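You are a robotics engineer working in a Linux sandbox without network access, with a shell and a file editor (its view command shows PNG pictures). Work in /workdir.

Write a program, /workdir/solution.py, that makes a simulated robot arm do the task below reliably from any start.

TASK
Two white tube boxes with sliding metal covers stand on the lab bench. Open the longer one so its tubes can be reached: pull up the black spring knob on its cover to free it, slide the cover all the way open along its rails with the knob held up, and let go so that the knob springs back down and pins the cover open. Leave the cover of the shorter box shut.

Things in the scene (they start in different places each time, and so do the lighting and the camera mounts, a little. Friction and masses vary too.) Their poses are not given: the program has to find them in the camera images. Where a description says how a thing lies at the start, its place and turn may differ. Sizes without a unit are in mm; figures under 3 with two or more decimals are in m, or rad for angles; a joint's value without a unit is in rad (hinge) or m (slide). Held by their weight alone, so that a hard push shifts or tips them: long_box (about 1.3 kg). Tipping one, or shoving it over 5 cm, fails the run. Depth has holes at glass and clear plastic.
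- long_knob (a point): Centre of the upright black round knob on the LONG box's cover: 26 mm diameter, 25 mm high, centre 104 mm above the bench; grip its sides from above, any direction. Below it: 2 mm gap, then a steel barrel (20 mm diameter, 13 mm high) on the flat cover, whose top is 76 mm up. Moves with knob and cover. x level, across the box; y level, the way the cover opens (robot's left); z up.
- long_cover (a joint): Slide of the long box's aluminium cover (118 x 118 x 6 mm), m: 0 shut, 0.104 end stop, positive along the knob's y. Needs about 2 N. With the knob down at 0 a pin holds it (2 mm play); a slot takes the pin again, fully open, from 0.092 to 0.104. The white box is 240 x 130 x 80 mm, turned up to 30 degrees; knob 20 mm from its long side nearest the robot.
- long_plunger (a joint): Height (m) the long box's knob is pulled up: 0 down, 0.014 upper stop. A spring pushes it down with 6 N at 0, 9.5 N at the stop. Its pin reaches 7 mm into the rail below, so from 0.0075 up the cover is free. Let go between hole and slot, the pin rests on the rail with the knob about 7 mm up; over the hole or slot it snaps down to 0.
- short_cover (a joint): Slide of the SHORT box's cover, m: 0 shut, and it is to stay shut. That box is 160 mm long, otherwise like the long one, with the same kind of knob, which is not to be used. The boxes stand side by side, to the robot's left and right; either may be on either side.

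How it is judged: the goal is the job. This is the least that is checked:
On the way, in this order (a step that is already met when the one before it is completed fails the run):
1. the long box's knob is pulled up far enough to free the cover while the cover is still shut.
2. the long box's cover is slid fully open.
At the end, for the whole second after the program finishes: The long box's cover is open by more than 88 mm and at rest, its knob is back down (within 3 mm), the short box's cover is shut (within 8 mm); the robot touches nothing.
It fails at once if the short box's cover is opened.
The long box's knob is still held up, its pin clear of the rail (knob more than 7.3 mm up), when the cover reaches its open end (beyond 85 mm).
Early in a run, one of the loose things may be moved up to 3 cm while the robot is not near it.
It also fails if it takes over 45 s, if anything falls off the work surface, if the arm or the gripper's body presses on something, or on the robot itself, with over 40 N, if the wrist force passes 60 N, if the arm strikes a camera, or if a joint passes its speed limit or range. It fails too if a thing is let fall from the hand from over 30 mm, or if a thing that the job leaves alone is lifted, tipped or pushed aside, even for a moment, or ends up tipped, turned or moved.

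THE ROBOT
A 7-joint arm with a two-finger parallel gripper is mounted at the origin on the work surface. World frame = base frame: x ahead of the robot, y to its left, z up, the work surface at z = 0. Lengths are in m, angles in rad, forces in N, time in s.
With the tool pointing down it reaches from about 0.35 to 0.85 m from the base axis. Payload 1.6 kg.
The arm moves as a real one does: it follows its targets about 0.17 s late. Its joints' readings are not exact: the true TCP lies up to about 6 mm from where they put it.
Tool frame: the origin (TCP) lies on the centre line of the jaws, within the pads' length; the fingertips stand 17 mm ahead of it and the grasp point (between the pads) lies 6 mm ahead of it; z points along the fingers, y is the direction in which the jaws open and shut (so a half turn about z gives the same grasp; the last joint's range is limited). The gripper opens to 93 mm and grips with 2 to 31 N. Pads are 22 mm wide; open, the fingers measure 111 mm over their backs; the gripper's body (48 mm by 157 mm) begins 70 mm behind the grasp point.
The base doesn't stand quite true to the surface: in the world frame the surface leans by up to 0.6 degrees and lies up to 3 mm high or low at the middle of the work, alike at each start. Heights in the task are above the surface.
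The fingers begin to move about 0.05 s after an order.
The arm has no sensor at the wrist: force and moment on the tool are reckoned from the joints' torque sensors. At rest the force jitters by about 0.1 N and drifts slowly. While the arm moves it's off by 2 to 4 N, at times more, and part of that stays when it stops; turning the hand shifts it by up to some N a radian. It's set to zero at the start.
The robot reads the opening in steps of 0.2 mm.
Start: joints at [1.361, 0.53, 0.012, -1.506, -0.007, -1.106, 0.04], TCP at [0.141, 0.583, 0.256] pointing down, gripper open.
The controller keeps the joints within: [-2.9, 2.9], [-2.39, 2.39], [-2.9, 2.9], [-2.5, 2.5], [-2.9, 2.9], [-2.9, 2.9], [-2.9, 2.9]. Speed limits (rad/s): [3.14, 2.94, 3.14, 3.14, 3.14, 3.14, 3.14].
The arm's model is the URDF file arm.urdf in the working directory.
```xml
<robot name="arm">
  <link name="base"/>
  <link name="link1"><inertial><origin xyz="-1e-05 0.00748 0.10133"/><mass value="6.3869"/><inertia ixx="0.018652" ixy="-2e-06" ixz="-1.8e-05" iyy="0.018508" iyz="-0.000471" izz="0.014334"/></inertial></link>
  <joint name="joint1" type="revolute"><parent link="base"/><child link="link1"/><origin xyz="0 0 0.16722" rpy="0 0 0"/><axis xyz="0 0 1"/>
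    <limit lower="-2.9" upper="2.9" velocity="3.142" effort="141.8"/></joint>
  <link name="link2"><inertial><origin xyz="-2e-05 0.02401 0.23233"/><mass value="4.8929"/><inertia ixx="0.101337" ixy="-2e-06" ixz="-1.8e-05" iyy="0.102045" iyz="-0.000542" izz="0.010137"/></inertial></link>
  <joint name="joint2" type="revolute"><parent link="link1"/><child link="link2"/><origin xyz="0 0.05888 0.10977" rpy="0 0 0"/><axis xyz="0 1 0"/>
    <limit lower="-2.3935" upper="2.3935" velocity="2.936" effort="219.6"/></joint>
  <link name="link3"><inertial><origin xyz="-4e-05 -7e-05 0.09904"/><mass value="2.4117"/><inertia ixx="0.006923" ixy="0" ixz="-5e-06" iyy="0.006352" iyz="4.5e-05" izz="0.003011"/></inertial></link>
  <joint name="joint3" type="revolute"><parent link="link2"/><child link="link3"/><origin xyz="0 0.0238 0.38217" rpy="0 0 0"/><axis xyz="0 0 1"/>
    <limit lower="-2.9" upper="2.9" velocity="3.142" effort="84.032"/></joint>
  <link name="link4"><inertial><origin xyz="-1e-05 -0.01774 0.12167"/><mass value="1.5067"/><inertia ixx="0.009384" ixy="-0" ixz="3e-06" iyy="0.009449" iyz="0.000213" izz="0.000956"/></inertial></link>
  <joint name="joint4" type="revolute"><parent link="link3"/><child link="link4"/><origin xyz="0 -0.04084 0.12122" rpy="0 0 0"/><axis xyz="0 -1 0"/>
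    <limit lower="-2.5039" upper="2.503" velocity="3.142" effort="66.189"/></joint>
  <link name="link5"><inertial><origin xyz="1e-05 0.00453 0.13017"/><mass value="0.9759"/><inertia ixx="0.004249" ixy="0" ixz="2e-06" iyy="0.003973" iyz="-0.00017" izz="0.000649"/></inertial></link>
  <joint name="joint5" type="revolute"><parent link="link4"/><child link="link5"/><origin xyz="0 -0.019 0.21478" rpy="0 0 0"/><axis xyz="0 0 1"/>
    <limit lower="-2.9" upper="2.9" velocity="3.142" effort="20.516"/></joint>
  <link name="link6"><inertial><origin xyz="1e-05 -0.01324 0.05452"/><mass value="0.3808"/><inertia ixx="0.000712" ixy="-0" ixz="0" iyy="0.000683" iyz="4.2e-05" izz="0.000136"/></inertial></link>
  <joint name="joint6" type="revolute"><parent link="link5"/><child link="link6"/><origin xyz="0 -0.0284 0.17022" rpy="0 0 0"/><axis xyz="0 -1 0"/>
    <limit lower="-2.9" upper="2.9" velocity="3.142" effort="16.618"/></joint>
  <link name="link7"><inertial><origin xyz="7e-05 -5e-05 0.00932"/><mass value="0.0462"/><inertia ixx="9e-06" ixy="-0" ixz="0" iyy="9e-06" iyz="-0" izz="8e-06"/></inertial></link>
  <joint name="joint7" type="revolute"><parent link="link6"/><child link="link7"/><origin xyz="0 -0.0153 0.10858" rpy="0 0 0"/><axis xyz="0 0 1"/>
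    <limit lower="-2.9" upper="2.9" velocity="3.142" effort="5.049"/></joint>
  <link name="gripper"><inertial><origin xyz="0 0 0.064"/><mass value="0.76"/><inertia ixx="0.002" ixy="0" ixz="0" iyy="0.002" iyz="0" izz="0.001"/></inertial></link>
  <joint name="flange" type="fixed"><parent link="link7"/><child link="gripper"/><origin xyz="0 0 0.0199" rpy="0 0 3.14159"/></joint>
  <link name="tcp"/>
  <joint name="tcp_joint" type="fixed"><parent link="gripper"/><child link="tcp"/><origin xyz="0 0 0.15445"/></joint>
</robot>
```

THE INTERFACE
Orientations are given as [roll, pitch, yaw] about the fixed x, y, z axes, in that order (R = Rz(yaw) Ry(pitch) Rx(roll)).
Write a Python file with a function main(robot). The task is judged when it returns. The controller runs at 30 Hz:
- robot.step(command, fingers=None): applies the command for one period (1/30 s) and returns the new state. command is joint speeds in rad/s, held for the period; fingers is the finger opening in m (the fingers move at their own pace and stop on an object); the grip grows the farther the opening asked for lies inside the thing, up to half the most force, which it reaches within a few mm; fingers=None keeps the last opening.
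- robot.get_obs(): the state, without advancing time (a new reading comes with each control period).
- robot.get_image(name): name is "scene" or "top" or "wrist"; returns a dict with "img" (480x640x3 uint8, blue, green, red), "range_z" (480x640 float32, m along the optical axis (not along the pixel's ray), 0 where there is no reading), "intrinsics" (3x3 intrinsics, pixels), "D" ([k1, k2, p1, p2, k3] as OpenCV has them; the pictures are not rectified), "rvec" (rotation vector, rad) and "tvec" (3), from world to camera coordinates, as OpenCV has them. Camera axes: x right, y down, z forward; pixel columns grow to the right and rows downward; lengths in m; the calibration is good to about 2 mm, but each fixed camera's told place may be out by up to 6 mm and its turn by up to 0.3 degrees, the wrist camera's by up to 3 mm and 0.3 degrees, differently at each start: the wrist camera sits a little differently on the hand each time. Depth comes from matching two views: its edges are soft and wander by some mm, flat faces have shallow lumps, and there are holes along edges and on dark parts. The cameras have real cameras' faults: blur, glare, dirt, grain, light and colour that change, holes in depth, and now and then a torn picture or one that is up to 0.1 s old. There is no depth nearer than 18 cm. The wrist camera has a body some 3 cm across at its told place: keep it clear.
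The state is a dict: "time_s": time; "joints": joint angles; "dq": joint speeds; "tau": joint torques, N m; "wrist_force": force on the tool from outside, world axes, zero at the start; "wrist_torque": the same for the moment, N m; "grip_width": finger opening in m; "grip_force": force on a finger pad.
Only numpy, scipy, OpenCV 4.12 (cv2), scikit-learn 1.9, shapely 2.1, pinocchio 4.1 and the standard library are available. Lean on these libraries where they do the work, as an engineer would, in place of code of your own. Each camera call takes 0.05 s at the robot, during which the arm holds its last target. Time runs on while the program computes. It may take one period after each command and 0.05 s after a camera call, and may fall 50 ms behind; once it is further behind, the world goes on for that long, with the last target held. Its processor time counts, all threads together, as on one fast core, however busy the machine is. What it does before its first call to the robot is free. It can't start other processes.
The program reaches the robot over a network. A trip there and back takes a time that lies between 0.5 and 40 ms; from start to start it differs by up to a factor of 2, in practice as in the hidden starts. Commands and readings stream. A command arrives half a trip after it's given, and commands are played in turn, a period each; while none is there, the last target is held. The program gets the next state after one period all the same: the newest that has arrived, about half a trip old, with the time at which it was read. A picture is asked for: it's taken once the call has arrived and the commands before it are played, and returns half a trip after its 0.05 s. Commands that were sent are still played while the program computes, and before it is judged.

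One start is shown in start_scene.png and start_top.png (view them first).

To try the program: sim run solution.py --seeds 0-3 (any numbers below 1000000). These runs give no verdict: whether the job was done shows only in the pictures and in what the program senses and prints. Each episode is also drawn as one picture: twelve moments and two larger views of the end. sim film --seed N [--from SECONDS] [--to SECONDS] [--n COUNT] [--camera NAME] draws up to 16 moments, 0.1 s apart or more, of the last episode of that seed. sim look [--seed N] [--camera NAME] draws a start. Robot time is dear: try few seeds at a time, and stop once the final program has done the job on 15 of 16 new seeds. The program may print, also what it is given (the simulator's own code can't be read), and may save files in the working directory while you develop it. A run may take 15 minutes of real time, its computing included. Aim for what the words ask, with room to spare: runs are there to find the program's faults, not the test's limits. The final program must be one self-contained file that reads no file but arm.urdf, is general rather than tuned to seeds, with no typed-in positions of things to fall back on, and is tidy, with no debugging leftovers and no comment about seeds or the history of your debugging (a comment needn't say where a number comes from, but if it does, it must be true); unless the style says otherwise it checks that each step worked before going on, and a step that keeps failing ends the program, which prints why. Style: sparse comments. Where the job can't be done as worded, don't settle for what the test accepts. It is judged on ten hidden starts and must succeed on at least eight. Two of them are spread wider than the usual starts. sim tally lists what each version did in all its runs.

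View /workdir/start_scene.png

View /workdir/start_top.png

```bash
cd /workdir; ls -la; sim --help; cat arm.urdf | head -5; nproc
```

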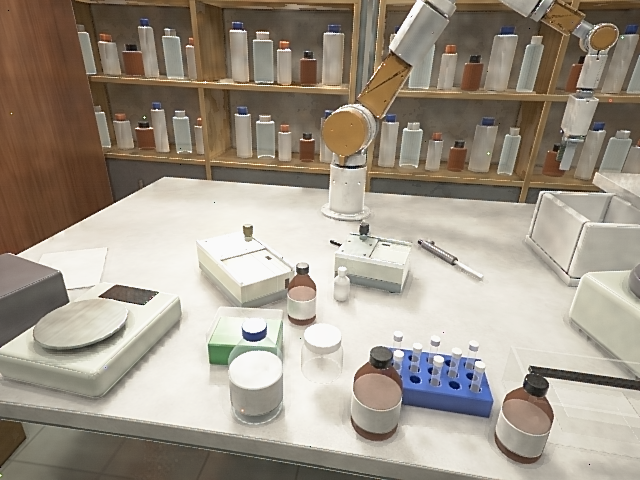

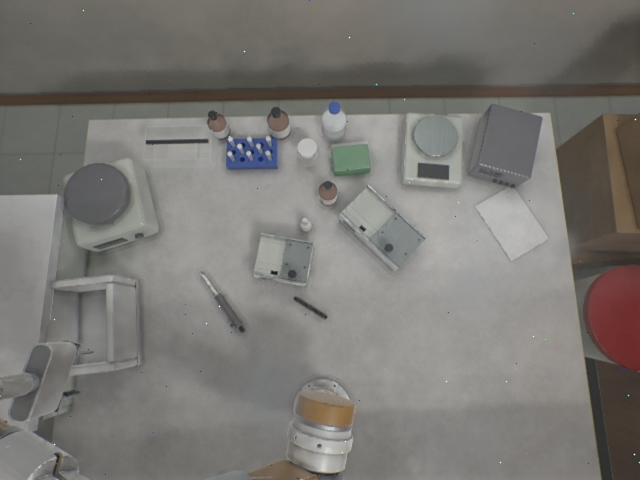

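```text
total 772
drwxr-xr-x  3 agent agent   4096 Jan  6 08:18 .
drwxr-xr-x 23 root  root    4096 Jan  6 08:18 ..
-rw-r--r--  1 agent agent   3467 Jan  1  1970 arm.urdf
drwxr-xr-x  2 agent agent   4096 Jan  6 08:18 pics
-rw-r--r--  1 agent agent 441726 Jan  1  1970 start_scene.png
-rw-r--r--  1 agent agent 330313 Jan  1  1970 start_top.png
usage: sim [-h] {run,look,film,tally} ...

positional arguments:
  {run,look,film,tally}

options:
  -h, --help            show this help message and exit
<robot name="arm">
  <link name="base"/>
  <link name="link1"><inertial><origin xyz="-1e-05 0.00748 0.10133"/><mass value="6.3869"/><inertia ixx="0.018652" ixy="-2e-06" ixz="-1.8e-05" iyy="0.018508" iyz="-0.000471" izz="0.014334"/></inertial></link>
  <joint name="joint1" type="revolute"><parent link="base"/><child link="link1"/><origin xyz="0 0 0.16722" rpy="0 0 0"/><axis xyz="0 0 1"/>
    <limit lower="-2.9" upper="2.9" velocity="3.142" effort="141.8"/></joint>
4
```

```bash
cd /workdir; sim run --help; sim look --help; sim film --help; ls pics; python -c "import cv2,pinocchio,matplotlib; print(1)"
cat > cap.py <<'E'
import numpy as np, pickle, os, time
def main(robot):
    d={n:robot.get_image(n) for n in ("top","scene","wrist")}
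    d['obs']=robot.get_obs()
    print(d['obs'])
    for n in ("top","scene","wrist"):
        print(n,{k:v for k,v in d[n].items() if k not in('img','range_z')})
    os.makedirs('data',exist_ok=True)
    pickle.dump(d,open('data/cap_%d.pkl'%(time.time()*1000),'wb'))
E
sim run cap.py --seeds 0-3; ls data pics
```

```text
usage: sim run [-h] [--seeds SEEDS] [--film] program

positional arguments:
  program

options:
  -h, --help     show this help message and exit
  --seeds SEEDS
  --film
usage: sim look [-h] [--seed SEED] [--camera CAMERA]

options:
  -h, --help       show this help message and exit
  --seed SEED
  --camera CAMERA
usage: sim film [-h] [--seed SEED] [--from START] [--to STOP] [--n N]
                [--camera CAMERA]

options:
  -h, --help       show this help message and exit
  --seed SEED
  --from START
  --to STOP
  --n N
  --camera CAMERA
seed 0: ran (1.45 s)
  peaks (forces smoothed over 0.04 s; joint_speed as a share of its limit): {'wrist_N': 0.02, 'joint_speed': 0.0}
  printed:
    {'time_s': 0.15, 'joints': array([ 1.36119758,  0.53068272,  0.01187041, -1.50616381, -0.00658206,
           -1.10612237,  0.0404005 ]), 'dq': array([ 0.00050801,  0.00306577,  0.00137232, -0.0016228 ,  0.00109746,
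            0.00055246,  0.00256544]), 'tau': array([ 2.58760894e-02, -2.92506388e+01, -1.25431046e+00,  8.56182704e+00,
           -4.00147234e-01,  2.65801458e-02,  1.89896058e-03]), 'wrist_force': array([-0.02484912,  0.08957338, -0.07093816]), 'wrist_torque': array([-0.00044643, -0.00275727,  0.00267247]), 'grip_force': 0.0, 'grip_width': 0.093294}
    top {'intrinsics': array([[391.97,   0.  , 324.31],
           [  0.  , 391.51, 243.04],
           [  0.  ,   0.  ,   1.  ]]), 'D': array([-5.293e-02,  5.821e-02,  7.000e-05,  2.400e-04, -1.911e-02]), 'rvec': array([ 2.08365001, -2.13643322,  0.2324373 ]), 'tvec': array([-0.02372553,  0.50642576,  1.12178633])}
    scene {'intrinsics': array([[413.4,   0. , 314.8],
           [  0. , 413.4, 247.5],
           [  0. ,   0. ,   1. ]]), 'D': array([0.05, 0.  , 0.  , 0.  , 0.  ]), 'rvec': array([ 1.44631977,  1.68716175, -1.02589652]), 'tvec': array([ 0.09372657, -0.14573362,  1.43247667])}
    wrist {'intrinsics': array([[390.62,   0.  , 311.43],
           [  0.  , 389.57, 239.23],
           [  0.  ,   0.  ,   1.  ]]), 'D': array([-0.05347,  0.06018,  0.00025,  0.00041, -0.01989]), 'rvec': array([-2.84779859,  0.33830149,  0.04735966]), 'tvec': array([0.00065201, 0.54149825, 0.55803617])}
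seed 1: ran (1.45 s)
  peaks (forces smoothed over 0.04 s; joint_speed as a share of its limit): {'wrist_N': 0.02, 'joint_speed': 0.0}
  printed:
    {'time_s': 0.15, 'joints': array([ 1.36119924,  0.53068208,  0.01186982, -1.50616781, -0.0065855 ,
           -1.10612045,  0.04040069]), 'dq': array([-0.00033057, -0.00115482,  0.00024318,  0.00085085, -0.00176298,
           -0.00129348,  0.00091122]), 'tau': array([ 3.51987838e-02, -2.92739649e+01, -1.25641745e+00,  8.61163911e+00,
           -4.11322785e-01, -1.04585528e-02, -9.62158774e-04]), 'wrist_force': array([ 0.09361963, -0.02133177,  0.001894  ]), 'wrist_torque': array([ 4.44539757e-03, -1.52497604e-05,  7.07110844e-03]), 'grip_force': 0.0, 'grip_width': 0.093294}
    top {'intrinsics': array([[391.97,   0.  , 324.31],
           [  0.  , 391.51, 243.04],
           [  0.  ,   0.  ,   1.  ]]), 'D': array([-5.293e-02,  5.821e-02,  7.000e-05,  2.400e-04, -1.911e-02]), 'rvec': array([ 2.0604738 , -2.14531511,  0.2340383 ]), 'tvec': array([-9.83335814e-04,  5.02538288e-01,  1.14225688e+00])}
    scene {'intrinsics': array([[413.4,   0. , 314.8],
           [  0. , 413.4, 247.5],
           [  0. ,   0. ,   1. ]]), 'D': array([0.05, 0.  , 0.  , 0.  , 0.  ]), 'rvec': array([ 1.45139446,  1.6363773 , -1.02496779]), 'tvec': array([ 0.06847829, -0.14157955,  1.42192779])}
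    wrist {'intrinsics': array([[390.62,   0.  , 311.43],
           [  0.  , 389.57, 239.23],
           [  0.  ,   0.  ,   1.  ]]), 'D': array([-0.05347,  0.06018,  0.00025,  0.00041, -0.01989]), 'rvec': array([-2.84779859,  0.33830149,  0.04735966]), 'tvec': array([0.00065031, 0.54149729, 0.55803922])}
seed 2: ran (1.45 s)
  peaks (forces smoothed over 0.04 s; joint_speed as a share of its limit): {'wrist_N': 0.02, 'joint_speed': 0.0}
  printed:
    {'time_s': 0.15, 'joints': array([ 1.36120169,  0.53068096,  0.01187085, -1.50616504, -0.00658339,
           -1.10612176,  0.04039962]), 'dq': array([-0.00165037,  0.00046005, -0.00012597, -0.00169561,  0.00195399,
           -0.00046026, -0.00230224]), 'tau': array([ 7.49421984e-02, -2.92218681e+01, -1.25689751e+00,  8.57022660e+00,
           -4.36855017e-01,  6.31452970e-03, -2.31989256e-02]), 'wrist_force': array([-0.06124141, -0.00138287,  0.03450408]), 'wrist_torque': array([-0.00749241,  0.00528242,  0.00506732]), 'grip_force': 0.0, 'grip_width': 0.093294}
    top {'intrinsics': array([[391.97,   0.  , 324.31],
           [  0.  , 391.51, 243.04],
           [  0.  ,   0.  ,   1.  ]]), 'D': array([-5.293e-02,  5.821e-02,  7.000e-05,  2.400e-04, -1.911e-02]), 'rvec': array([ 2.00261097, -2.21879838,  0.25153192]), 'tvec': array([0.01743376, 0.51000945, 1.14675409])}
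    scene {'intrinsics': array([[413.4,   0. , 314.8],
           [  0. , 413.4, 247.5],
           [  0. ,   0. ,   1. ]]), 'D': array([0.05, 0.  , 0.  , 0.  , 0.  ]), 'rvec': array([ 1.45498794,  1.68189071, -1.06287295]), 'tvec': array([ 0.11682179, -0.15514167,  1.4432674 ])}
    wrist {'intrinsics': array([[390.62,   0.  , 311.43],
           [  0.  , 389.57, 239.23],
           [  0.  ,   0.  ,   1.  ]]), 'D': array([-0.05347,  0.06018,  0.00025,  0.00041, -0.01989]), 'rvec': array([-2.84779859,  0.33830149,  0.04735966]), 'tvec': array([0.00064677, 0.54149306, 0.5580427 ])}
seed 3: ran (1.45 s)
  peaks (forces smoothed over 0.04 s; joint_speed as a share of its limit): {'wrist_N': 0.02, 'joint_speed': 0.0}
  printed:
    {'time_s': 0.15, 'joints': array([ 1.3611973 ,  0.53067906,  0.01187069, -1.50616606, -0.00658293,
           -1.10612449,  0.04040046]), 'dq': array([-0.00035677, -0.00020061, -0.00011095,  0.00159186, -0.00017163,
           -0.00256981, -0.00047065]), 'tau': array([ 7.03881358e-02, -2.92475151e+01, -1.26208298e+00,  8.60519718e+00,
           -4.28315750e-01, -2.03358137e-04,  5.81367411e-02]), 'wrist_force': array([ 0.03290916, -0.05879601, -0.11708159]), 'wrist_torque': array([-0.00852437,  0.0089539 ,  0.00313354]), 'grip_force': 0.0, 'grip_width': 0.093294}
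    top {'intrinsics': array([[391.97,   0.  , 324.31],
           [  0.  , 391.51, 243.04],
           [  0.  ,   0.  ,   1.  ]]), 'D': array([-5.293e-02,  5.821e-02,  7.000e-05,  2.400e-04, -1.911e-02]), 'rvec': array([ 2.14546029, -2.09690807,  0.19556472]), 'tvec': array([-0.02088016,  0.48669562,  1.1608439 ])}
    scene {'intrinsics': array([[413.4,   0. , 314.8],
           [  0. , 413.4, 247.5],
           [  0. ,   0. ,   1. ]]), 'D': array([0.05, 0.  , 0.  , 0.  , 0.  ]), 'rvec': array([ 1.45578316,  1.67602675, -1.04109849]), 'tvec': array([ 0.10766367, -0.15704107,  1.44237627])}
    wrist {'intrinsics': array([[390.62,   0.  , 311.43],
           [  0.  , 389.57, 239.23],
           [  0.  ,   0.  ,   1.  ]]), 'D': array([-0.05347,  0.06018,  0.00025,  0.00041, -0.01989]), 'rvec': array([-2.84779859,  0.33830149,  0.04735966]), 'tvec': array([0.00065042, 0.54149618, 0.55803756])}
4 run
data:
cap_1799223598840.pkl
cap_1799223598889.pkl
cap_1799223599145.pkl
cap_1799223599317.pkl

pics:
Traceback (most recent call last):
  File "<string>", line 1, in <module>
    import cv2,pinocchio,matplotlib; print(1)
    ^^^^^^^^^^^^^^^^^^^^^^^^^^^^^^^
ModuleNotFoundError: No module named 'matplotlib'
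```

```bash
cd /workdir; cat > v.py <<'E'
import numpy as np,cv2,pickle,glob
def cloud(im):
    K,D=im['intrinsics'],im['D']
    u,v=np.meshgrid(np.arange(640.),np.arange(480.))
    n=cv2.undistortPoints(np.stack([u,v],-1).reshape(-1,1,2),K,D).reshape(480,640,2)
    z=im['range_z'];P=np.dstack([n*z[...,None],z])
    R=cv2.Rodrigues(im['rvec'])[0]
    return (P-im['tvec'])@R, z>0
def hm(im,lo=-.01,hi=.13):
    P,ok=cloud(im)
    c=cv2.applyColorMap(np.clip((P[...,2]-lo)/(hi-lo)*255,0,255).astype(np.uint8),cv2.COLORMAP_TURBO);c[~ok]=0
    return c
if __name__=='__main__':
  rows=[]
  for f in sorted(glob.glob('data/cap*')):
    d=pickle.load(open(f,'rb'));im=d['top']
    r=[cv2.resize(a[130:350,190:490],None,fx=2,fy=2,interpolation=cv2.INTER_CUBIC) for a in (im['img'],hm(im))]
    rows.append(np.hstack(r))
  cv2.imwrite('a.png',np.vstack(rows))
  im=d['wrist'];cv2.imwrite('b.png',np.hstack([im['img'],hm(im)]))
  import pinocchio as pin
  m=pin.buildModelFromUrdf('arm.urdf');dd=m.createData();pin.framesForwardKinematics(m,dd,d['obs']['joints'])
  T=dd.oMf[m.getFrameId('tcp')];print(T)
  C=pin.SE3(cv2.Rodrigues(im['rvec'])[0],im['tvec']).inverse();print(T.inverse()*C)
E
python v.py
```

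View /workdir/a.png

View /workdir/b.png

```text
  R =
    0.234588     0.972095 -0.000384726
    0.972094    -0.234588   -0.0012849
  -0.0013393 -7.25674e-05    -0.999999
  p = 0.140639 0.583001  0.25486

  R =
 0.000269218    -0.962692    -0.270599
           1  0.000330197 -0.000179821
 0.000262463    -0.270599     0.962692
  p =    0.0729143 -0.000656431    -0.135033
```

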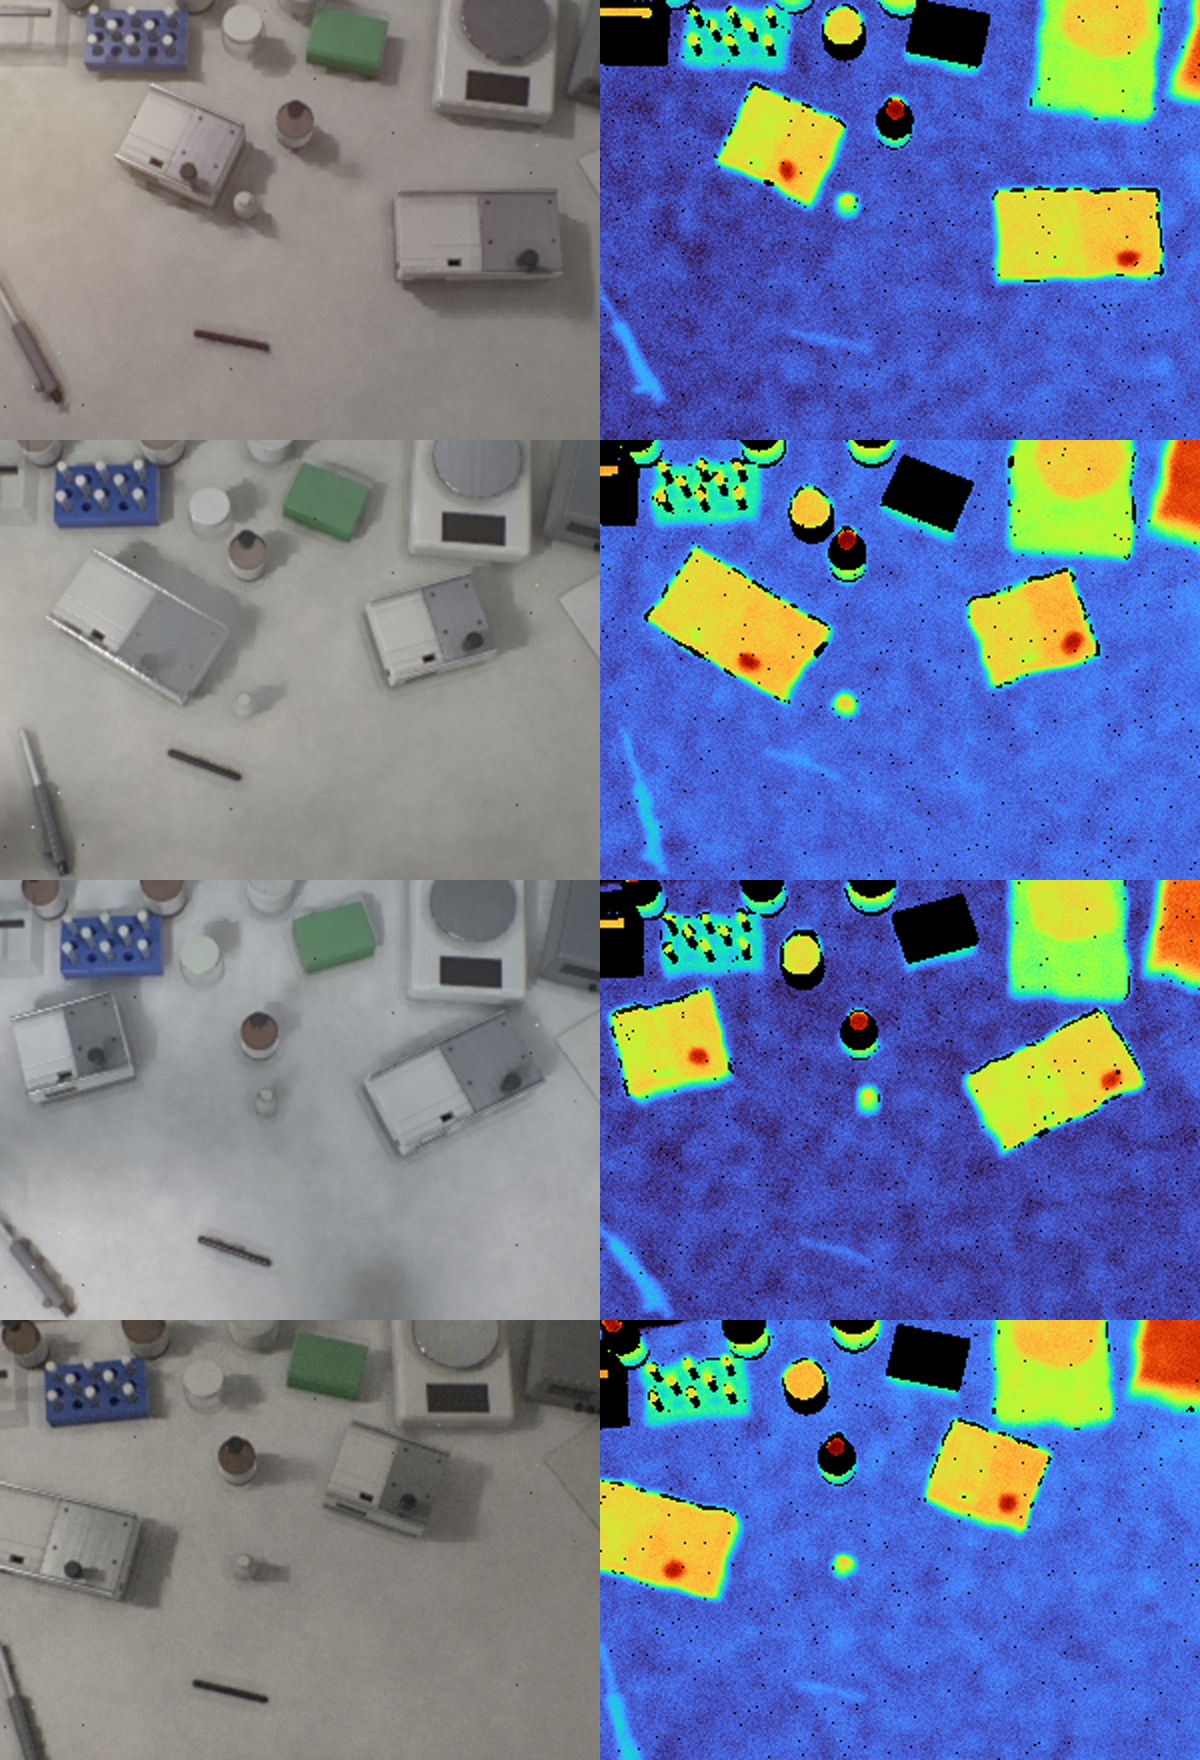

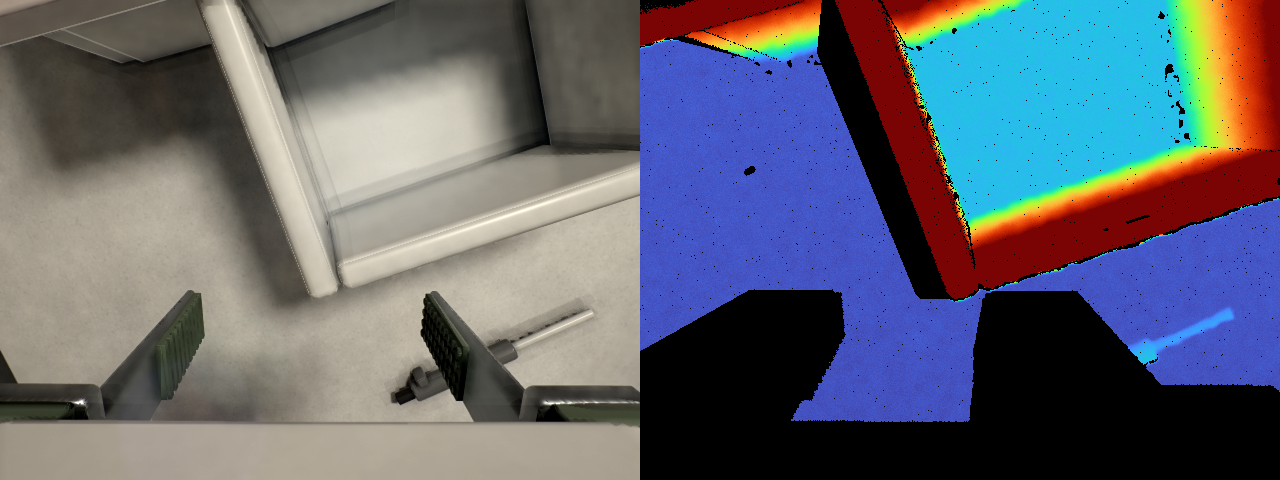

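```bash
cd /workdir; cat > base.py <<'E'
import cv2
import numpy as np
import pinocchio as pin
from scipy.spatial.transform import Rotation
cv2.setNumThreads(1)
DT=1/30
def cloud(pic, stride=2):
    v,u=np.mgrid[0:480:stride,0:640:stride]
    z=pic['range_z'][v,u]; ok=z>0
    n=cv2.undistortPoints(np.c_[u[ok],v[ok]].astype(np.float32)[:,None],pic['intrinsics'],pic['D'])[:,0]
    P=np.c_[n*z[ok,None],z[ok]]
    return (P-pic['tvec'])@cv2.Rodrigues(pic['rvec'])[0]
def bench(P):
    Q=P[(abs(P[:,2])<.025)&(P[:,0]>.2)&(P[:,0]<.9)&(abs(P[:,1])<.55)][::5]
    A=np.c_[Q[:,:2],np.ones(len(Q))];c=np.array([0,0,np.median(Q[:,2])])
    for tol in(.01,.006,.004):
        k=abs(Q[:,2]-A@c)<tol;c=np.linalg.lstsq(A[k],Q[k,2],rcond=None)[0]
    return c
def coarse(pic):
    P=cloud(pic,1);c=bench(P);h=P[:,2]-P[:,:2]@c[:2]-c[2]
    o=np.array([.2,-.6]);res=.005;sh=(160,240)
    ij=((P[:,:2]-o)/res).astype(int);k=(ij>=0).all(1)&(ij<sh).all(1)&(h>.06)&(h<.125)
    m=np.zeros(sh,np.float32);m[ij[k,0],ij[k,1]]=1
    g=np.mgrid[-32:33,-32:33].transpose(1,2,0)*res;best=(-9,)
    for a in np.radians(np.arange(-48,49,3)):
        l=abs(g@np.array([[np.cos(a),-np.sin(a)],[np.sin(a),np.cos(a)]]))-[.065,.12];d=l.max(-1)
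        i=d<0;r=(d>0)&(d<.02)
        s=cv2.filter2D(m,-1,(i/i.sum()-r/r.sum()).astype(np.float32),borderType=0)
        j=np.unravel_index(s.argmax(),sh)
        if s[j]>best[0]:best=(s[j],a,o+(np.array(j)+.5)*res)
    s,a,ctr=best
    R=np.array([[np.cos(a),-np.sin(a)],[np.sin(a),np.cos(a)]]);l=(P[:,:2]-ctr)@R
    k=(abs(l)<[.065,.12]).all(1)&(h>.097)&(h<.13)
    return s,a,ctr,np.median(P[k],0),np.median(l[k],0),c
def down(yaw): return Rotation.from_euler('xyz',[np.pi,0,yaw]).as_matrix()
class Arm:
    def __init__(s,robot):
        s.r=robot;s.m=pin.buildModelFromUrdf('arm.urdf');s.d=s.m.createData();s.f=s.m.getFrameId('tcp')
        s.obs=robot.get_obs();s.q=np.array(s.obs['joints']);s.log=[]
    def fk(s,q):
        pin.framesForwardKinematics(s.m,s.d,q);return s.d.oMf[s.f].copy()
    def ik(s,p,R):
        q=s.q.copy()
        for _ in range(3):
            T=s.fk(q);e=np.r_[p-T.translation,pin.log3(R@T.rotation.T)]
            J=pin.computeFrameJacobian(s.m,s.d,q,s.f,pin.LOCAL_WORLD_ALIGNED)
            q+=J.T@np.linalg.solve(J@J.T+1e-5*np.eye(6),e)
        return q
    def step(s,q,f=None):
        v=(q-s.q)/DT;v/=max(1,abs(v).max()/2);s.q=s.q+v*DT;s.obs=s.r.step(v,f)
        o=s.obs;s.log.append(np.r_[o['time_s'],s.fk(s.q).translation,s.fk(o['joints']).translation,o['wrist_force'],o['wrist_torque'],o['grip_width'],o['grip_force']])
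    def wait(s,t,f=None):
        for _ in range(round(t/DT)):s.step(s.q,f)
    def move(s,p,R,t,f=None):
        T=s.fk(s.q);w=pin.log3(R@T.rotation.T)
        for u in np.linspace(0,1,round(t/DT)+1)[1:]:
            u=u**3*(10-15*u+6*u*u);s.step(s.ik(T.translation+u*(p-T.translation),pin.exp3(u*w)@T.rotation),f)
E
python - <<'E'
from base import *
import pickle,glob,time
for f in sorted(glob.glob('data/cap*')):
    d=pickle.load(open(f,'rb'));t=time.time();print(coarse(d['top']),time.time()-t)
    P=cloud(d['top'],1)
    for x in np.arange(.3,.95,.05): print('%.2f'%x,' '.join('%3d'%(1000*np.r_[0,P[(abs(P[:,0]-x)<.025)&(abs(P[:,1]-y)<.025),2]].max()) for y in np.arange(.7,-.7,-.05)))
E
```

```text
(np.float32(0.9577876), np.float64(0.0), array([ 0.4825, -0.3275]), array([ 0.43592897, -0.3826312 ,  0.11610772]), array([-0.04657103, -0.0551312 ]), array([ 0.00183865, -0.00782744,  0.00179644])) 0.16664695739746094
0.30  26  60 153 160   4   3  20  27   7   7   7   8  13  18  13  11  13  10  12  11  11  11  12  15  13  13  15  17
0.35 160 161 161 160   8   8  20  23   5   7   8  12  13   9   8   9  12  10  12  11  12  13  13  14  14  14  14  16
0.40 143 155 161 160   6   8  16   7   9   6   7   8  10   8  12  11  12  12  77  81  81  83  89  75  12  12  13  11
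0.45   1   5   5   6   8   8   9   7   8   6   5   7  10  11  11  12  10   8  78  81  80 122 126  88  15  15  19  19
0.50 120 124 118 112   5   4   8   9   9   7   6   6  78  73  78  12  10  11  81  81  79  88  88  85  16  17  19  18
0.55 156 158 162 151 115   5   4   8   8   7  79  96 124  84  69  10  10  11  79  80  82  88  87  83  16  19  19  16
0.60 158 158 160 159 112   4   7   9   8  57  80  90  97  87  12  50  11  10  12  10  12  16  14  15  16  19  22  18
0.65 157 159 161 157   5   8   6   6   9  16  76  78  82  84  37 133  17  13  10  12  12  54  57  56  13  16  44  92
0.70 157 157 161 123   7   8   5   8   9  10  72  77  71  21  11  89  10  11  12  52  65  69  69  67 109 113 115 114
0.75 118 135 124 116   6  10   6   8  70  71  62  75   8   8  12  44  43  46  29  38  67  79  84  68 110 113 116 114
0.80  35  42  61  85  88  89  88  86  77  74  78  79   8  84  81  38   0   0  13  14  86  84  90  86 109 113 114 115
0.85   7   5   8  81  82  83   0  79 115  59  74 127 128  79  72 157  62   5  11  11  82  85  86  84 104 115 115 115
0.90   5   3   3   2   4   4   3 119 121   9  11 132 131  10  57 157  47  13  16  12  65  84  86  73  48 115 110 111
(np.float32(0.9180233), np.float64(-0.5759586531581288), array([0.5725, 0.1575]), array([0.50337018, 0.13566807, 0.11621959]), array([-0.04588212, -0.05608479]), array([ 0.00153567, -0.00307721,  0.0063614 ])) 0.13558745384216309
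0.30  33  71 163 167  11  14  13  13  34  15  12  12  14  13  15  17  12  13  15  13  15  13  16  16  15  15  17  17
0.35 170 167 167 166  12  16  11  16  28  14  12  13  21  21  16  14  14  18  14  15  15  16  17  14  13  16  16  17
0.40 165 165 168 155  11  13  11  22  13  15  12  13  20  19  12  13  13  16  15  14  18  19  15  18  15  19  19  14
0.45  13  11  13  12  11  17  13  14  12  13  15  14  86  16  81  15  15  15  66  63  15  18  16  15  15  16  18  14
0.50 129 129 122 106  14  11  12  15  13  15  82 126 114  84  28  14  14  14  81  82 123 123  59  14  15  20  17  21
0.55 164 164 162 130 120  12  13  11  62  83  84  88  86  88  58  15  13  14  83  83 123 122  64  14  13  19  19  20
0.60 164 165 166 162 117  13  14  13  81  81  84  87  87  85  30  14  14  14  81  85  91  91  30  17  16  21  22  19
0.65 163 165 166 162  12  14  14  12  45  79  84  84  63  12 131  53  16  13  14  54  84  85  17  60  15  18  97 101
0.70 162 165 164 160  13  15  14  12  16  76  78  37  13  76 134  24  14  46  27  59  68  70  70  70 110 112 115 113
0.75 142 150 132 123  13  15  14  13  81  45  46  44  82  87  77  40  49  49  25  64  67  85  83  67 114 113 113 115
0.80  43  43  83  88  93  95  93  91  86  85  84  82  54  83  51  26   0   0  15  62  83  87  91  82 116 114 116 114
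0.85  13  14  22  90  93  94  93  91  80  64  80 132 134  15  69 157  63  12  15  58  86  87  86  85 109 115 117 115
0.90  11  13  14   6   3   8  10 122 126  16  15 137 138  13  54 159  58  16  15  14  76  85  84  75  41 115 115 114
(np.float32(0.9086364), np.float64(0.4188790204786391), array([ 0.5325, -0.3075]), array([ 0.51607662, -0.3781629 ,  0.10930863]), array([-0.04377231, -0.05694811]), array([0.0005232 , 0.00062643, 0.00022148])) 0.13004350662231445
0.30  28  46 162 162   7   8  30  28   7   8   5   8  12  13  13  11   7   7   9   7  10   7   6   6   7   8   7   5
0.35 166 165 164 155   8  19  18   8   6   8   8  10   9   7   7  10   9   6   5   7   8   6   5   6   7   7   6   7
0.40 118 135 156   9   7  11   6   8   5   7  11   7   8   8   7   8   7   6   7  10   6   8   7   8   7   8   7   9
0.45  90   8   6   5   6   6   9  10   3   8   7   7   6   8  10   9   9   7  77  79  79  69   6   7   6   8   9   9
0.50 126 125 121 119   7  10   8   5   6   7   8   6   6  10  76  62   8   9  77  80  81 118 118  77   5  13  12  10
0.55 162 160 160 126 106   8  11  81  83 120 117   7   9   6  65  54  10  46  76  80  84 105 108  77   8  15  11  11
0.60 163 159 161 156  12  11  38  75  82 119 122   9   8  10 126  60   5   7  19  72  82  81  83  42  11  13  12  12
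0.65 161 160 160 154  12   9  59  78  80  85  83  10   8   7 121  11   6   5   7   7  14  71  76  51   7   9  98  99
0.70 161 161 160 117   8   6  35  54  68  81  76   8  76  77  15   8   6   5   5  56  63  62  62  62 104 107 107 106
0.75 114 120 120   9   9   5   5   7  73  74  39  77  80  81   6   7  34  42  42  60  76  80  76  59 107 108 106 105
0.80  38  40  38  87  86  89  87  86  69  74  75  77  75  75   8  10  14   0  12  57  77  80  80  70 107 107 105 106
0.85   9   7  13  58  26   0  10 121  70  61  56 130  51  11  66 151  20   5   7  53  77  79  78  67 104 104 105 105
0.90  11  10   7   7   6   5   5 119 111   7  30 129 122   7 122 152  27   8   4  49  66  78  72  60  93 105 105  99
(np.float32(0.9252322), np.float64(-0.3665191429188092), array([0.5525, 0.2925]), array([0.49114804, 0.25312833, 0.11532256]), array([-0.04336786, -0.05972093]), array([ 0.00471914, -0.00398431,  0.00448863])) 0.12961244583129883
0.30  31  81 163 167  13  13  29  36  12   9   9  10  18  20  18  12  15  11  15  13  13  12  14  16  13  15  16  17
0.35 166 165 164 163  10  13  26  20  13  12  14  12  16  17  16  14  14  16  17  13  11  14  16  13  16  16  18  17
0.40 163 164 169 156  11  11  21  10  13  14  14  16  14  16  18  15  15  13  13  17  15  17  16  20  16  16  16  15
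0.45  13  23  13  10   8  15  14  13  12  86  89  12  13  11  53  14  16  16  16  17  15  15  15  17  16  16  22  14
0.50 131 130 128 105  12  12  81  87  90 124  88  16  13  25  83  14  13  13  18  87  59  14  15  16  17  16  18  19
0.55 160 164 167 129 125  64  82  84  89  88  89  86  15  14  12  15  14  84  89 124  88  17  16  14  15  18  22  24
0.60 165 165 164 162 120  55  80  81  85  88  84  75  17  14  49  14  14  83  84  91  89  58  18  16  18  21  23  21
0.65 164 164 164 164  11  19  79  84  81  27  15  15  13  45 131  34  15  81  83  92  88  59  15  12  17  21  36  36
0.70 164 167 165 152  13  14  19  11  14  14  13  14  16  16  29  16  17  27  81  71  71  72  72  69 114 116 117 115
0.75 143 143 138 118  12  12  11  13  83  48  48  46  16  88  86  15  18  45  44  66  73  82  84  67 115 117 117 117
0.80  41  55  84  92  94  97  93  92  80  83  80  80  44  90  88  16  48  45  12  60  87  88  88  85 113 118 117 116
0.85  12  15  27  93  95  95  95  93  77  77  76 133  67  60  66 154  71   0  10  54  86  88  89  87 115 118 118 115
0.90  11  12  13  18  18   0   0 128 126  23  20 140 135  16  63 159  69  14  15  19  76  87  87  78  46 116 114 113
```

```bash
cd /workdir; cat base.py > e1.py; cat >> e1.py <<'E'
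import pickle,time
def main(robot):
    a=Arm(robot);pics=[]
    def snap(n='wrist'):
        p=robot.get_image(n);p['obs']=robot.get_obs();pics.append(p);return p
    s,yaw,ctr,k,_,c=coarse(snap('top'));R=down(yaw);print(s,yaw,k)
    a.move(np.r_[k[:2],.26],R,3.);a.move(np.r_[k[:2],.22],R,.7);a.wait(.6);snap();snap()
    a.move(np.r_[k[:2],.175],R,.7,.05);a.wait(.6);snap();snap()
    a.move(np.r_[k[:2],.145],R,.7,.05);a.wait(.6);snap()
    a.wait(1,.026);snap();a.wait(1,0.);snap()
    pickle.dump((pics,np.array(a.log),yaw,k,c),open('data/e1_%d.pkl'%(1000*abs(k[1])),'wb'))
E
sim run e1.py --seeds 0-2
cat > v2.py <<'E'
from v import *
rows=[]
for f in sorted(glob.glob('data/e1*')):
    p=pickle.load(open(f,'rb'))[0]
    rows.append(np.hstack([p[1]['img'],hm(p[1],.06,.125),p[3]['img']]))
cv2.imwrite('a.png',np.vstack(rows))
cv2.imwrite('b.png',np.vstack([np.hstack([hm(p[3],.06,.125),p[5]['img']]),np.hstack([p[6]['img'],p[7]['img']])]))
E
python v2.py
```

View /workdir/a.png

View /workdir/b.png

```text
seed 0: ran (10.75 s, 0.14 s of it while the program computed)
  peaks (forces smoothed over 0.04 s; joint_speed as a share of its limit): {'wrist_N': 0.43, 'joint_speed': 0.16}
  printed:
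    0.9180233 -0.5759586531581288 [0.50337018 0.13566807 0.11621959]
seed 1: ran (10.75 s, 0.14 s of it while the program computed)
  peaks (forces smoothed over 0.04 s; joint_speed as a share of its limit): {'wrist_N': 0.54, 'joint_speed': 0.49}
  printed:
    0.9086364 0.4188790204786391 [ 0.51607662 -0.3781629   0.10930863]
seed 2: ran (10.75 s, 0.14 s of it while the program computed)
  peaks (forces smoothed over 0.04 s; joint_speed as a share of its limit): {'wrist_N': 0.41, 'joint_speed': 0.12}
  printed:
    0.9252322 -0.3665191429188092 [0.49114804 0.25312833 0.11532256]
seed 0 drawn, picture: /workdir/pics/film_7_0.png
seed 1 drawn, picture: /workdir/pics/film_7_1.png
seed 2 drawn, picture: /workdir/pics/film_7_2.png
3 run
```

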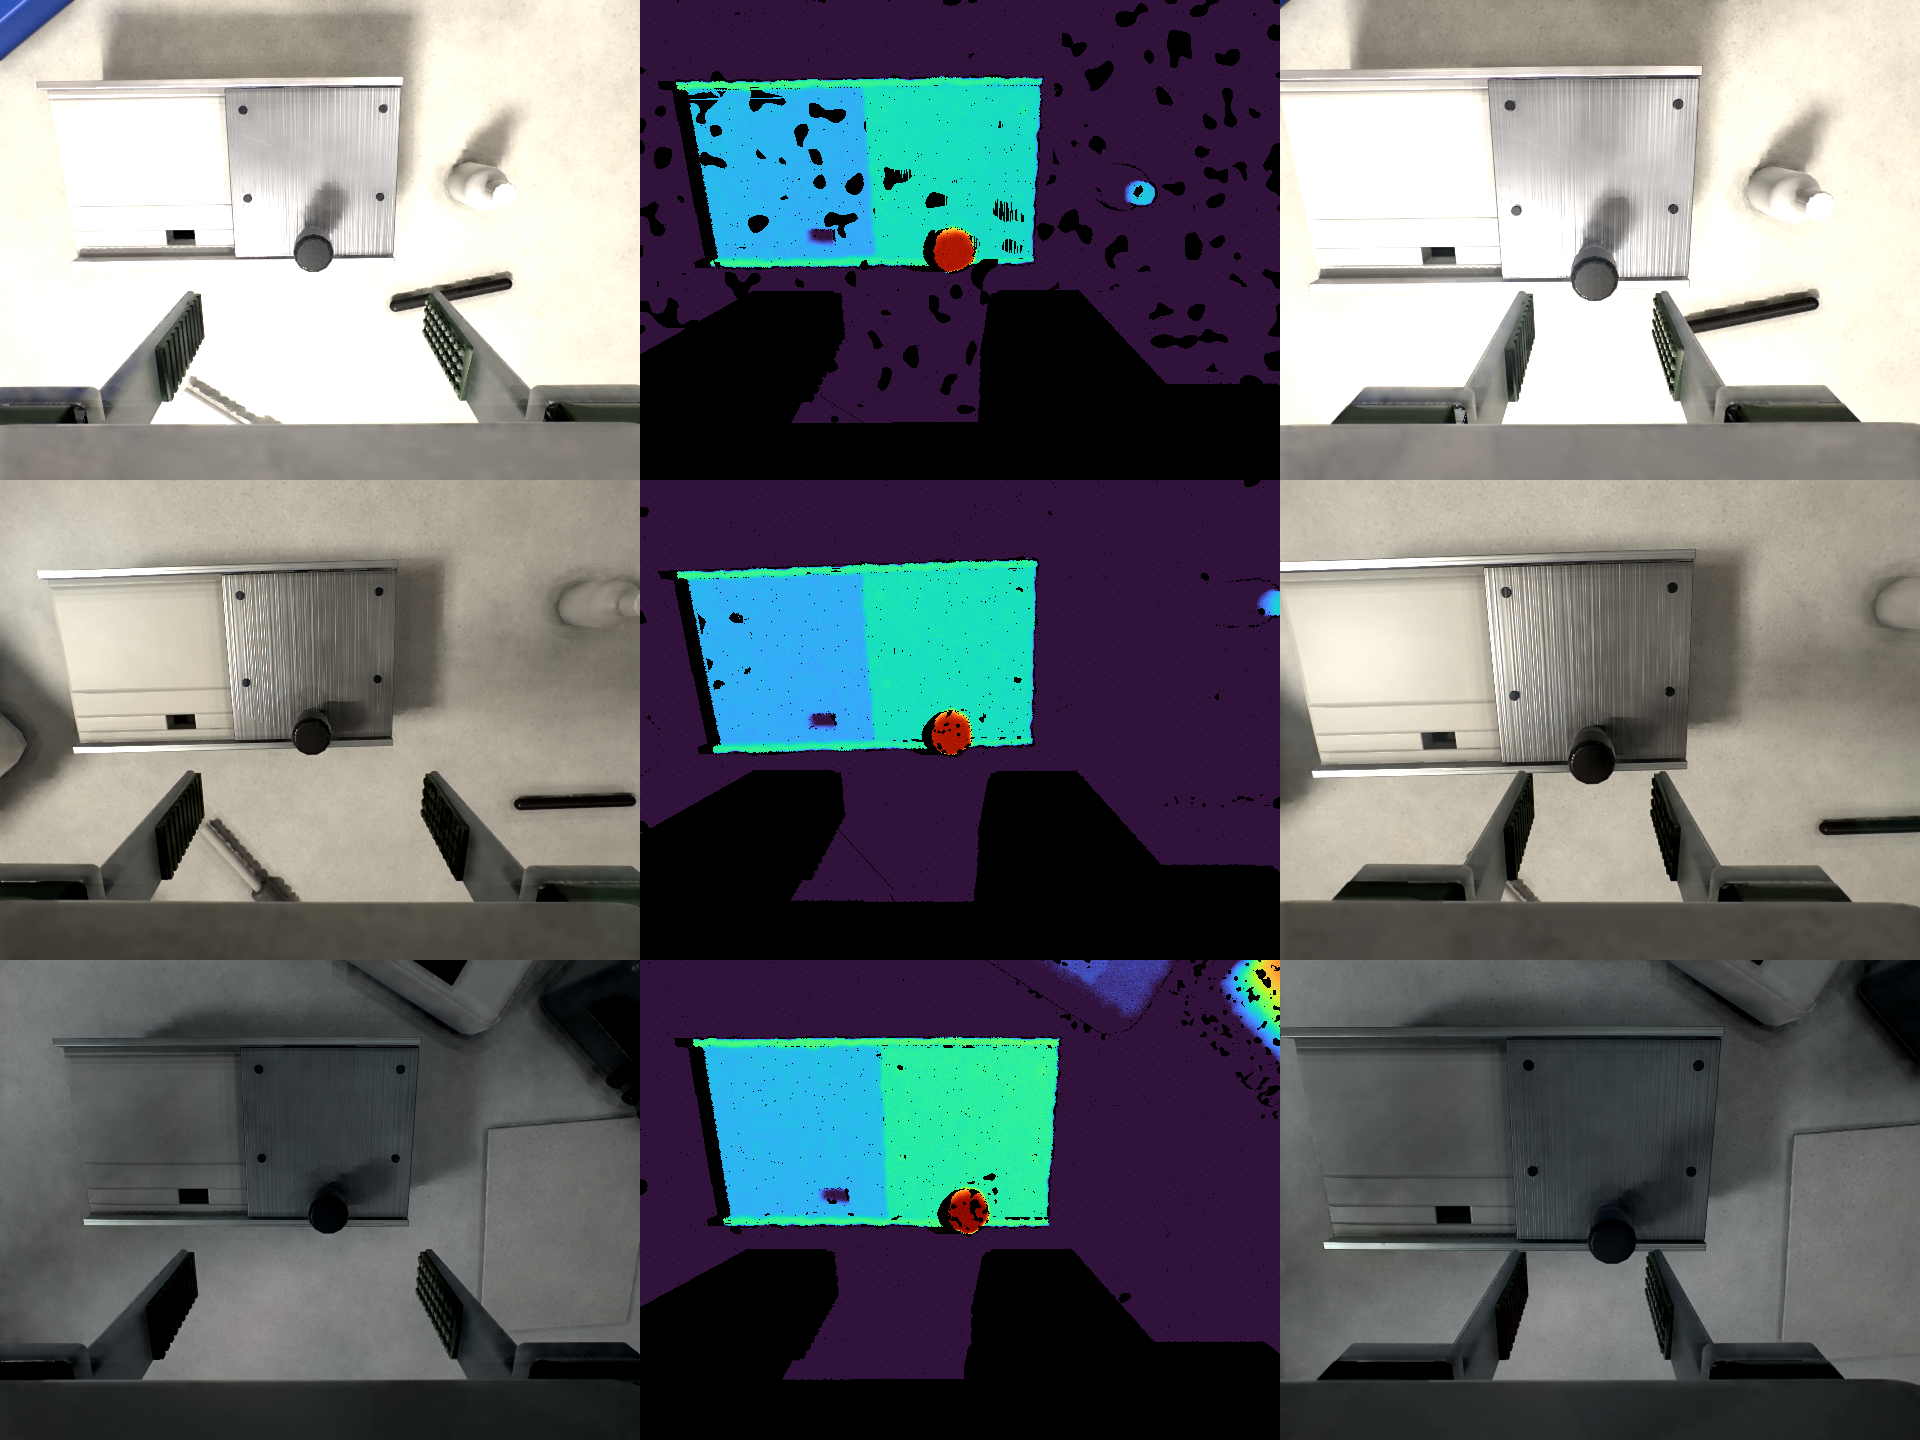

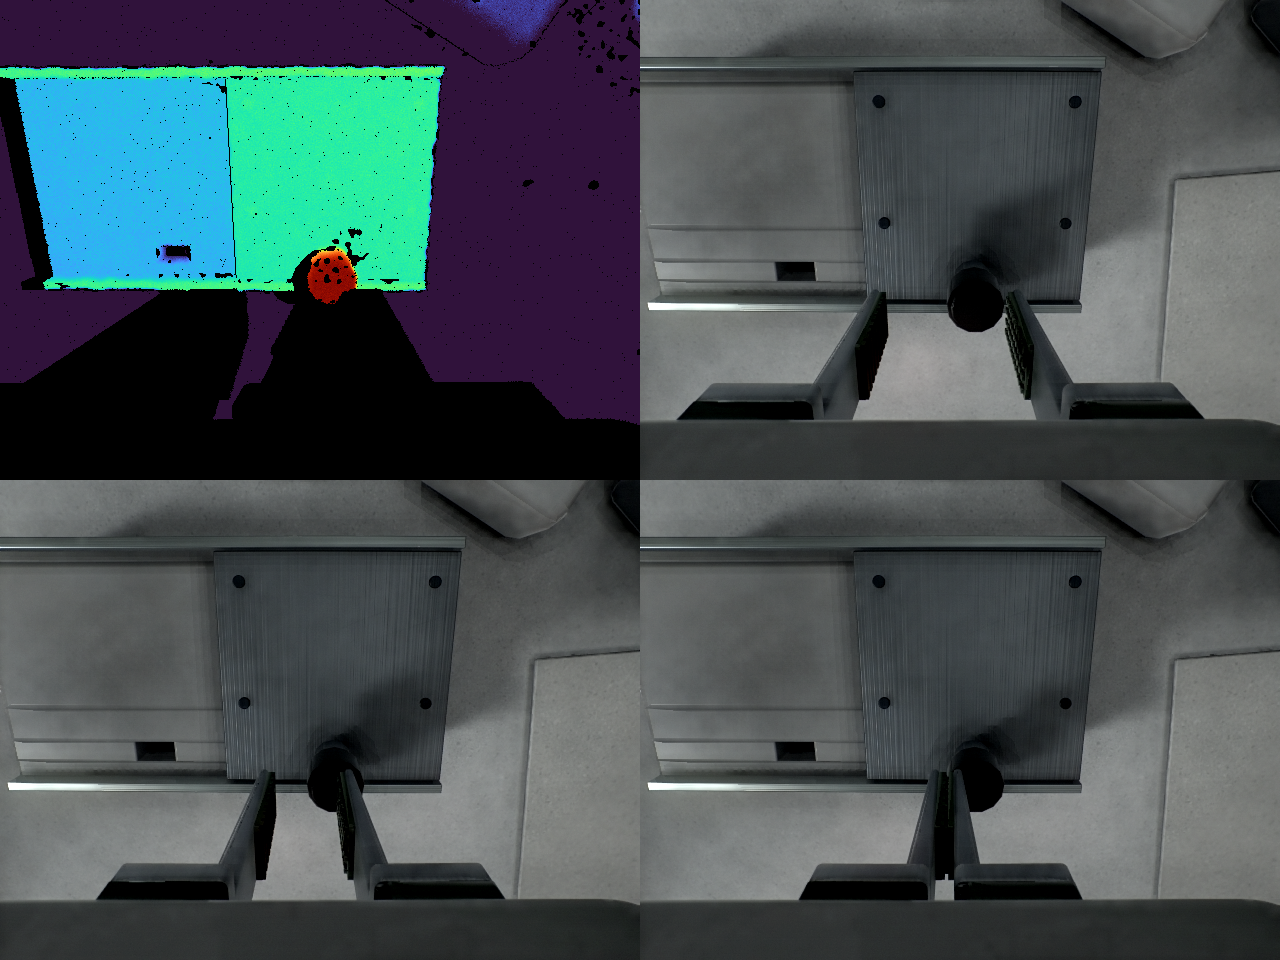

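```bash
cd /workdir; cat >> base.py <<'E'
def rot(a): return np.array([[np.cos(a),-np.sin(a)],[np.sin(a),np.cos(a)]])
from scipy.stats import theilslopes
def fine(pic,k,yaw):
    P=cloud(pic,1);c=bench(P);h=P[:,2]-P[:,:2]@c[:2]-c[2]
    l=(P[:,:2]-k[:2])@rot(yaw)
    m=(h>.066)&(h<.088)&(abs(l[:,0]-.045)<.11)&(abs(l[:,1]-.056)<.17)
    Q=l[m];ij=((Q+.2)/.002).astype(int);g=np.zeros((200,250),np.uint8);g[ij[:,0],ij[:,1]]=1
    n,lab,st,_=cv2.connectedComponentsWithStats(g);Q=Q[lab[ij[:,0],ij[:,1]]==1+st[1:,4].argmax()]
    lo,hi=np.percentile(Q[:,1],[.2,99.8]);ys=np.arange(lo+.015,hi-.015,.005)
    e=np.array([np.percentile(Q[abs(Q[:,1]-y)<.0025,0],[0,100]) for y in ys])
    s=[theilslopes(e[:,i],ys) for i in(0,1)]
    K=(h>.108)&(h<.135)&(np.linalg.norm(l,axis=1)<.05)
    top=np.median(h[K]);K&=h>top-.003
    cc,r=cv2.minEnclosingCircle((l[K]*1000).astype(np.float32))
    cov=(abs(l[:,0]-.05)<.03)&(abs(l[:,1])<.03)
    print('len %.1f ends %.1f %.1f edges %.1f %.1f slopes %.2f %.2f knob'%(1e3*(hi-lo),1e3*lo,1e3*hi,1e3*s[0][1],1e3*s[1][1],np.degrees(s[0][0]),np.degrees(s[1][0])),np.round(cc,1),round(r,1),np.round(l[K].mean(0)*1e3,1),'top %.1f cover %.1f'%(top*1e3,np.median(h[cov])*1e3),c.round(4))
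    xy=k[:2]+rot(yaw)@np.array(cc)/1e3
    return np.r_[xy,np.median(P[cov,2])+.028],yaw-np.arctan((s[0][0]+s[1][0])/2),c
E
python - <<'E'
from base import *
import pickle,glob,time
for f in sorted(glob.glob('data/e1*')):
    p,log,yaw,k,c=pickle.load(open(f,'rb'));print(f,c)
    for i in (1,2,3,4): fine(p[i],k,yaw)
    print((log[[100,128,165,200,260],1:]*np.r_[[1e3]*6,[1]*6,1e3,1]).round(1))
E
```

```text
data/e1_135.pkl [ 0.00153567 -0.00307721  0.0063614 ]
len 238.8 ends -58.3 180.4 edges -23.7 107.8 slopes -1.68 -0.73 knob [-2.   0.7] 12.7 [-1.4  0.5] top 116.6 cover 76.5 [ 0.0103  0.0065 -0.002 ]
len 239.0 ends -58.6 180.4 edges -23.0 107.5 slopes -1.86 -0.50 knob [-2.4  0.3] 12.7 [-1.7  0.4] top 116.6 cover 76.6 [ 0.0103  0.0065 -0.002 ]
len 239.2 ends -59.2 179.9 edges -25.1 108.1 slopes -1.11 -0.59 knob [-2.  -0.4] 12.8 [-1.4 -0. ] top 116.5 cover 76.5 [ 0.0104  0.0063 -0.0022]
len 239.0 ends -59.0 180.0 edges -26.0 108.2 slopes -1.20 -0.49 knob [-2.2 -0.7] 13.2 [-1.3 -0. ] top 116.6 cover 76.5 [ 0.0103  0.0062 -0.0021]
[[ 5.034e+02  1.357e+02  2.382e+02  5.045e+02  1.357e+02  2.541e+02
   2.000e+00 -5.200e+00  1.000e-01 -9.000e-01 -3.000e-01 -2.000e-01
   9.330e+01  0.000e+00]
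 [ 5.034e+02  1.357e+02  2.200e+02  5.037e+02  1.358e+02  2.207e+02
   1.500e+00 -5.200e+00 -5.000e-01 -9.000e-01 -3.000e-01 -2.000e-01
   9.330e+01  0.000e+00]
 [ 5.034e+02  1.357e+02  1.750e+02  5.038e+02  1.358e+02  1.757e+02
   1.800e+00 -6.000e+00 -2.000e-01 -1.000e+00 -3.000e-01 -3.000e-01
   4.990e+01  0.000e+00]
 [ 5.034e+02  1.357e+02  1.450e+02  5.038e+02  1.358e+02  1.457e+02
   1.200e+00 -4.300e+00 -4.000e-01 -8.000e-01 -2.000e-01 -2.000e-01
   4.990e+01  0.000e+00]
 [ 5.034e+02  1.357e+02  1.450e+02  5.038e+02  1.357e+02  1.455e+02
   1.500e+00 -4.500e+00 -2.000e-01 -8.000e-01 -3.000e-01 -2.000e-01
   4.000e-01  0.000e+00]]
data/e1_253.pkl [ 0.00471914 -0.00398431  0.00448863]
len 237.8 ends -56.5 181.3 edges -26.8 105.1 slopes -1.82 -1.74 knob [-4.1  1.9] 12.8 [-3.1  1.6] top 115.9 cover 76.0 [0.0065 0.0013 0.0013]
len 237.8 ends -56.5 181.3 edges -27.4 105.2 slopes -1.64 -1.59 knob [-4.1  1.8] 12.9 [-3.5  1.9] top 115.9 cover 76.1 [0.0062 0.0015 0.0014]
len 237.7 ends -56.6 181.1 edges -23.1 105.4 slopes -3.30 -1.59 knob [-4.2  1.3] 12.8 [-3.3  1.2] top 115.9 cover 76.0 [0.0067 0.0012 0.0008]
len 237.6 ends -56.5 181.0 edges -22.2 105.6 slopes -4.05 -1.46 knob [-4.6  1.1] 13.0 [-3.9  1.4] top 115.9 cover 76.1 [0.0066 0.0012 0.0008]
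[[ 4.911e+02  2.531e+02  2.382e+02  4.923e+02  2.533e+02  2.541e+02
  -5.000e-01 -1.900e+00  1.100e+00  0.000e+00  0.000e+00  0.000e+00
   9.330e+01  0.000e+00]
 [ 4.911e+02  2.531e+02  2.200e+02  4.915e+02  2.533e+02  2.207e+02
  -6.000e-01 -9.000e-01  2.100e+00 -1.000e-01  0.000e+00 -0.000e+00
   9.330e+01  0.000e+00]
 [ 4.911e+02  2.531e+02  1.750e+02  4.915e+02  2.534e+02  1.757e+02
  -2.200e+00 -1.000e+00  1.600e+00 -1.000e-01 -0.000e+00 -1.000e-01
   4.990e+01  0.000e+00]
 [ 4.911e+02  2.531e+02  1.450e+02  4.916e+02  2.534e+02  1.457e+02
  -1.300e+00 -1.100e+00  0.000e+00  0.000e+00 -1.000e-01 -1.000e-01
   4.990e+01  0.000e+00]
 [ 4.911e+02  2.531e+02  1.450e+02  4.915e+02  2.533e+02  1.457e+02
  -1.500e+00 -9.000e-01  1.000e-01  0.000e+00 -1.000e-01 -1.000e-01
   4.000e-01  0.000e+00]]
data/e1_378.pkl [0.0005232  0.00062643 0.00022148]
len 238.9 ends -70.1 168.8 edges -25.3 107.4 slopes -0.48 0.07 knob [-2.2 -9.6] 12.4 [-1.8 -9. ] top 116.4 cover 76.4 [ 0.0099 -0.005  -0.0002]
len 239.0 ends -70.2 168.9 edges -25.0 107.6 slopes -0.57 0.01 knob [-2.1 -9.4] 12.5 [-1.  -9.4] top 116.4 cover 76.4 [ 0.0098 -0.005  -0.0002]
len 239.0 ends -70.3 168.7 edges -21.4 108.0 slopes -1.97 -0.01 knob [-2.5 -9.9] 12.5 [-1.8 -9.4] top 116.4 cover 76.4 [ 0.0093 -0.0057 -0.0002]
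len 239.2 ends -70.4 168.8 edges -21.3 107.9 slopes -1.90 -0.02 knob [-1.9 -9.9] 12.9 [-1.2 -9.5] top 116.4 cover 76.4 [ 0.0092 -0.0056 -0.0001]
[[ 5.161e+02 -3.782e+02  2.382e+02  5.171e+02 -3.783e+02  2.546e+02
  -1.100e+00  1.500e+00  3.000e-01  0.000e+00  0.000e+00  2.000e-01
   9.330e+01  0.000e+00]
 [ 5.161e+02 -3.782e+02  2.200e+02  5.164e+02 -3.784e+02  2.208e+02
  -2.600e+00  1.700e+00 -5.000e-01  0.000e+00  1.000e-01  2.000e-01
   9.330e+01  0.000e+00]
 [ 5.161e+02 -3.782e+02  1.750e+02  5.164e+02 -3.784e+02  1.758e+02
  -2.000e+00  7.000e-01  1.800e+00  0.000e+00 -1.000e-01  1.000e-01
   4.990e+01  0.000e+00]
 [ 5.161e+02 -3.782e+02  1.450e+02  5.164e+02 -3.784e+02  1.458e+02
  -1.000e+00  1.000e+00  8.000e-01  0.000e+00 -1.000e-01  1.000e-01
   4.990e+01  0.000e+00]
 [ 5.161e+02 -3.782e+02  1.450e+02  5.164e+02 -3.784e+02  1.457e+02
  -1.300e+00  1.100e+00  9.000e-01  0.000e+00 -1.000e-01  1.000e-01
   4.000e-01  0.000e+00]]
```

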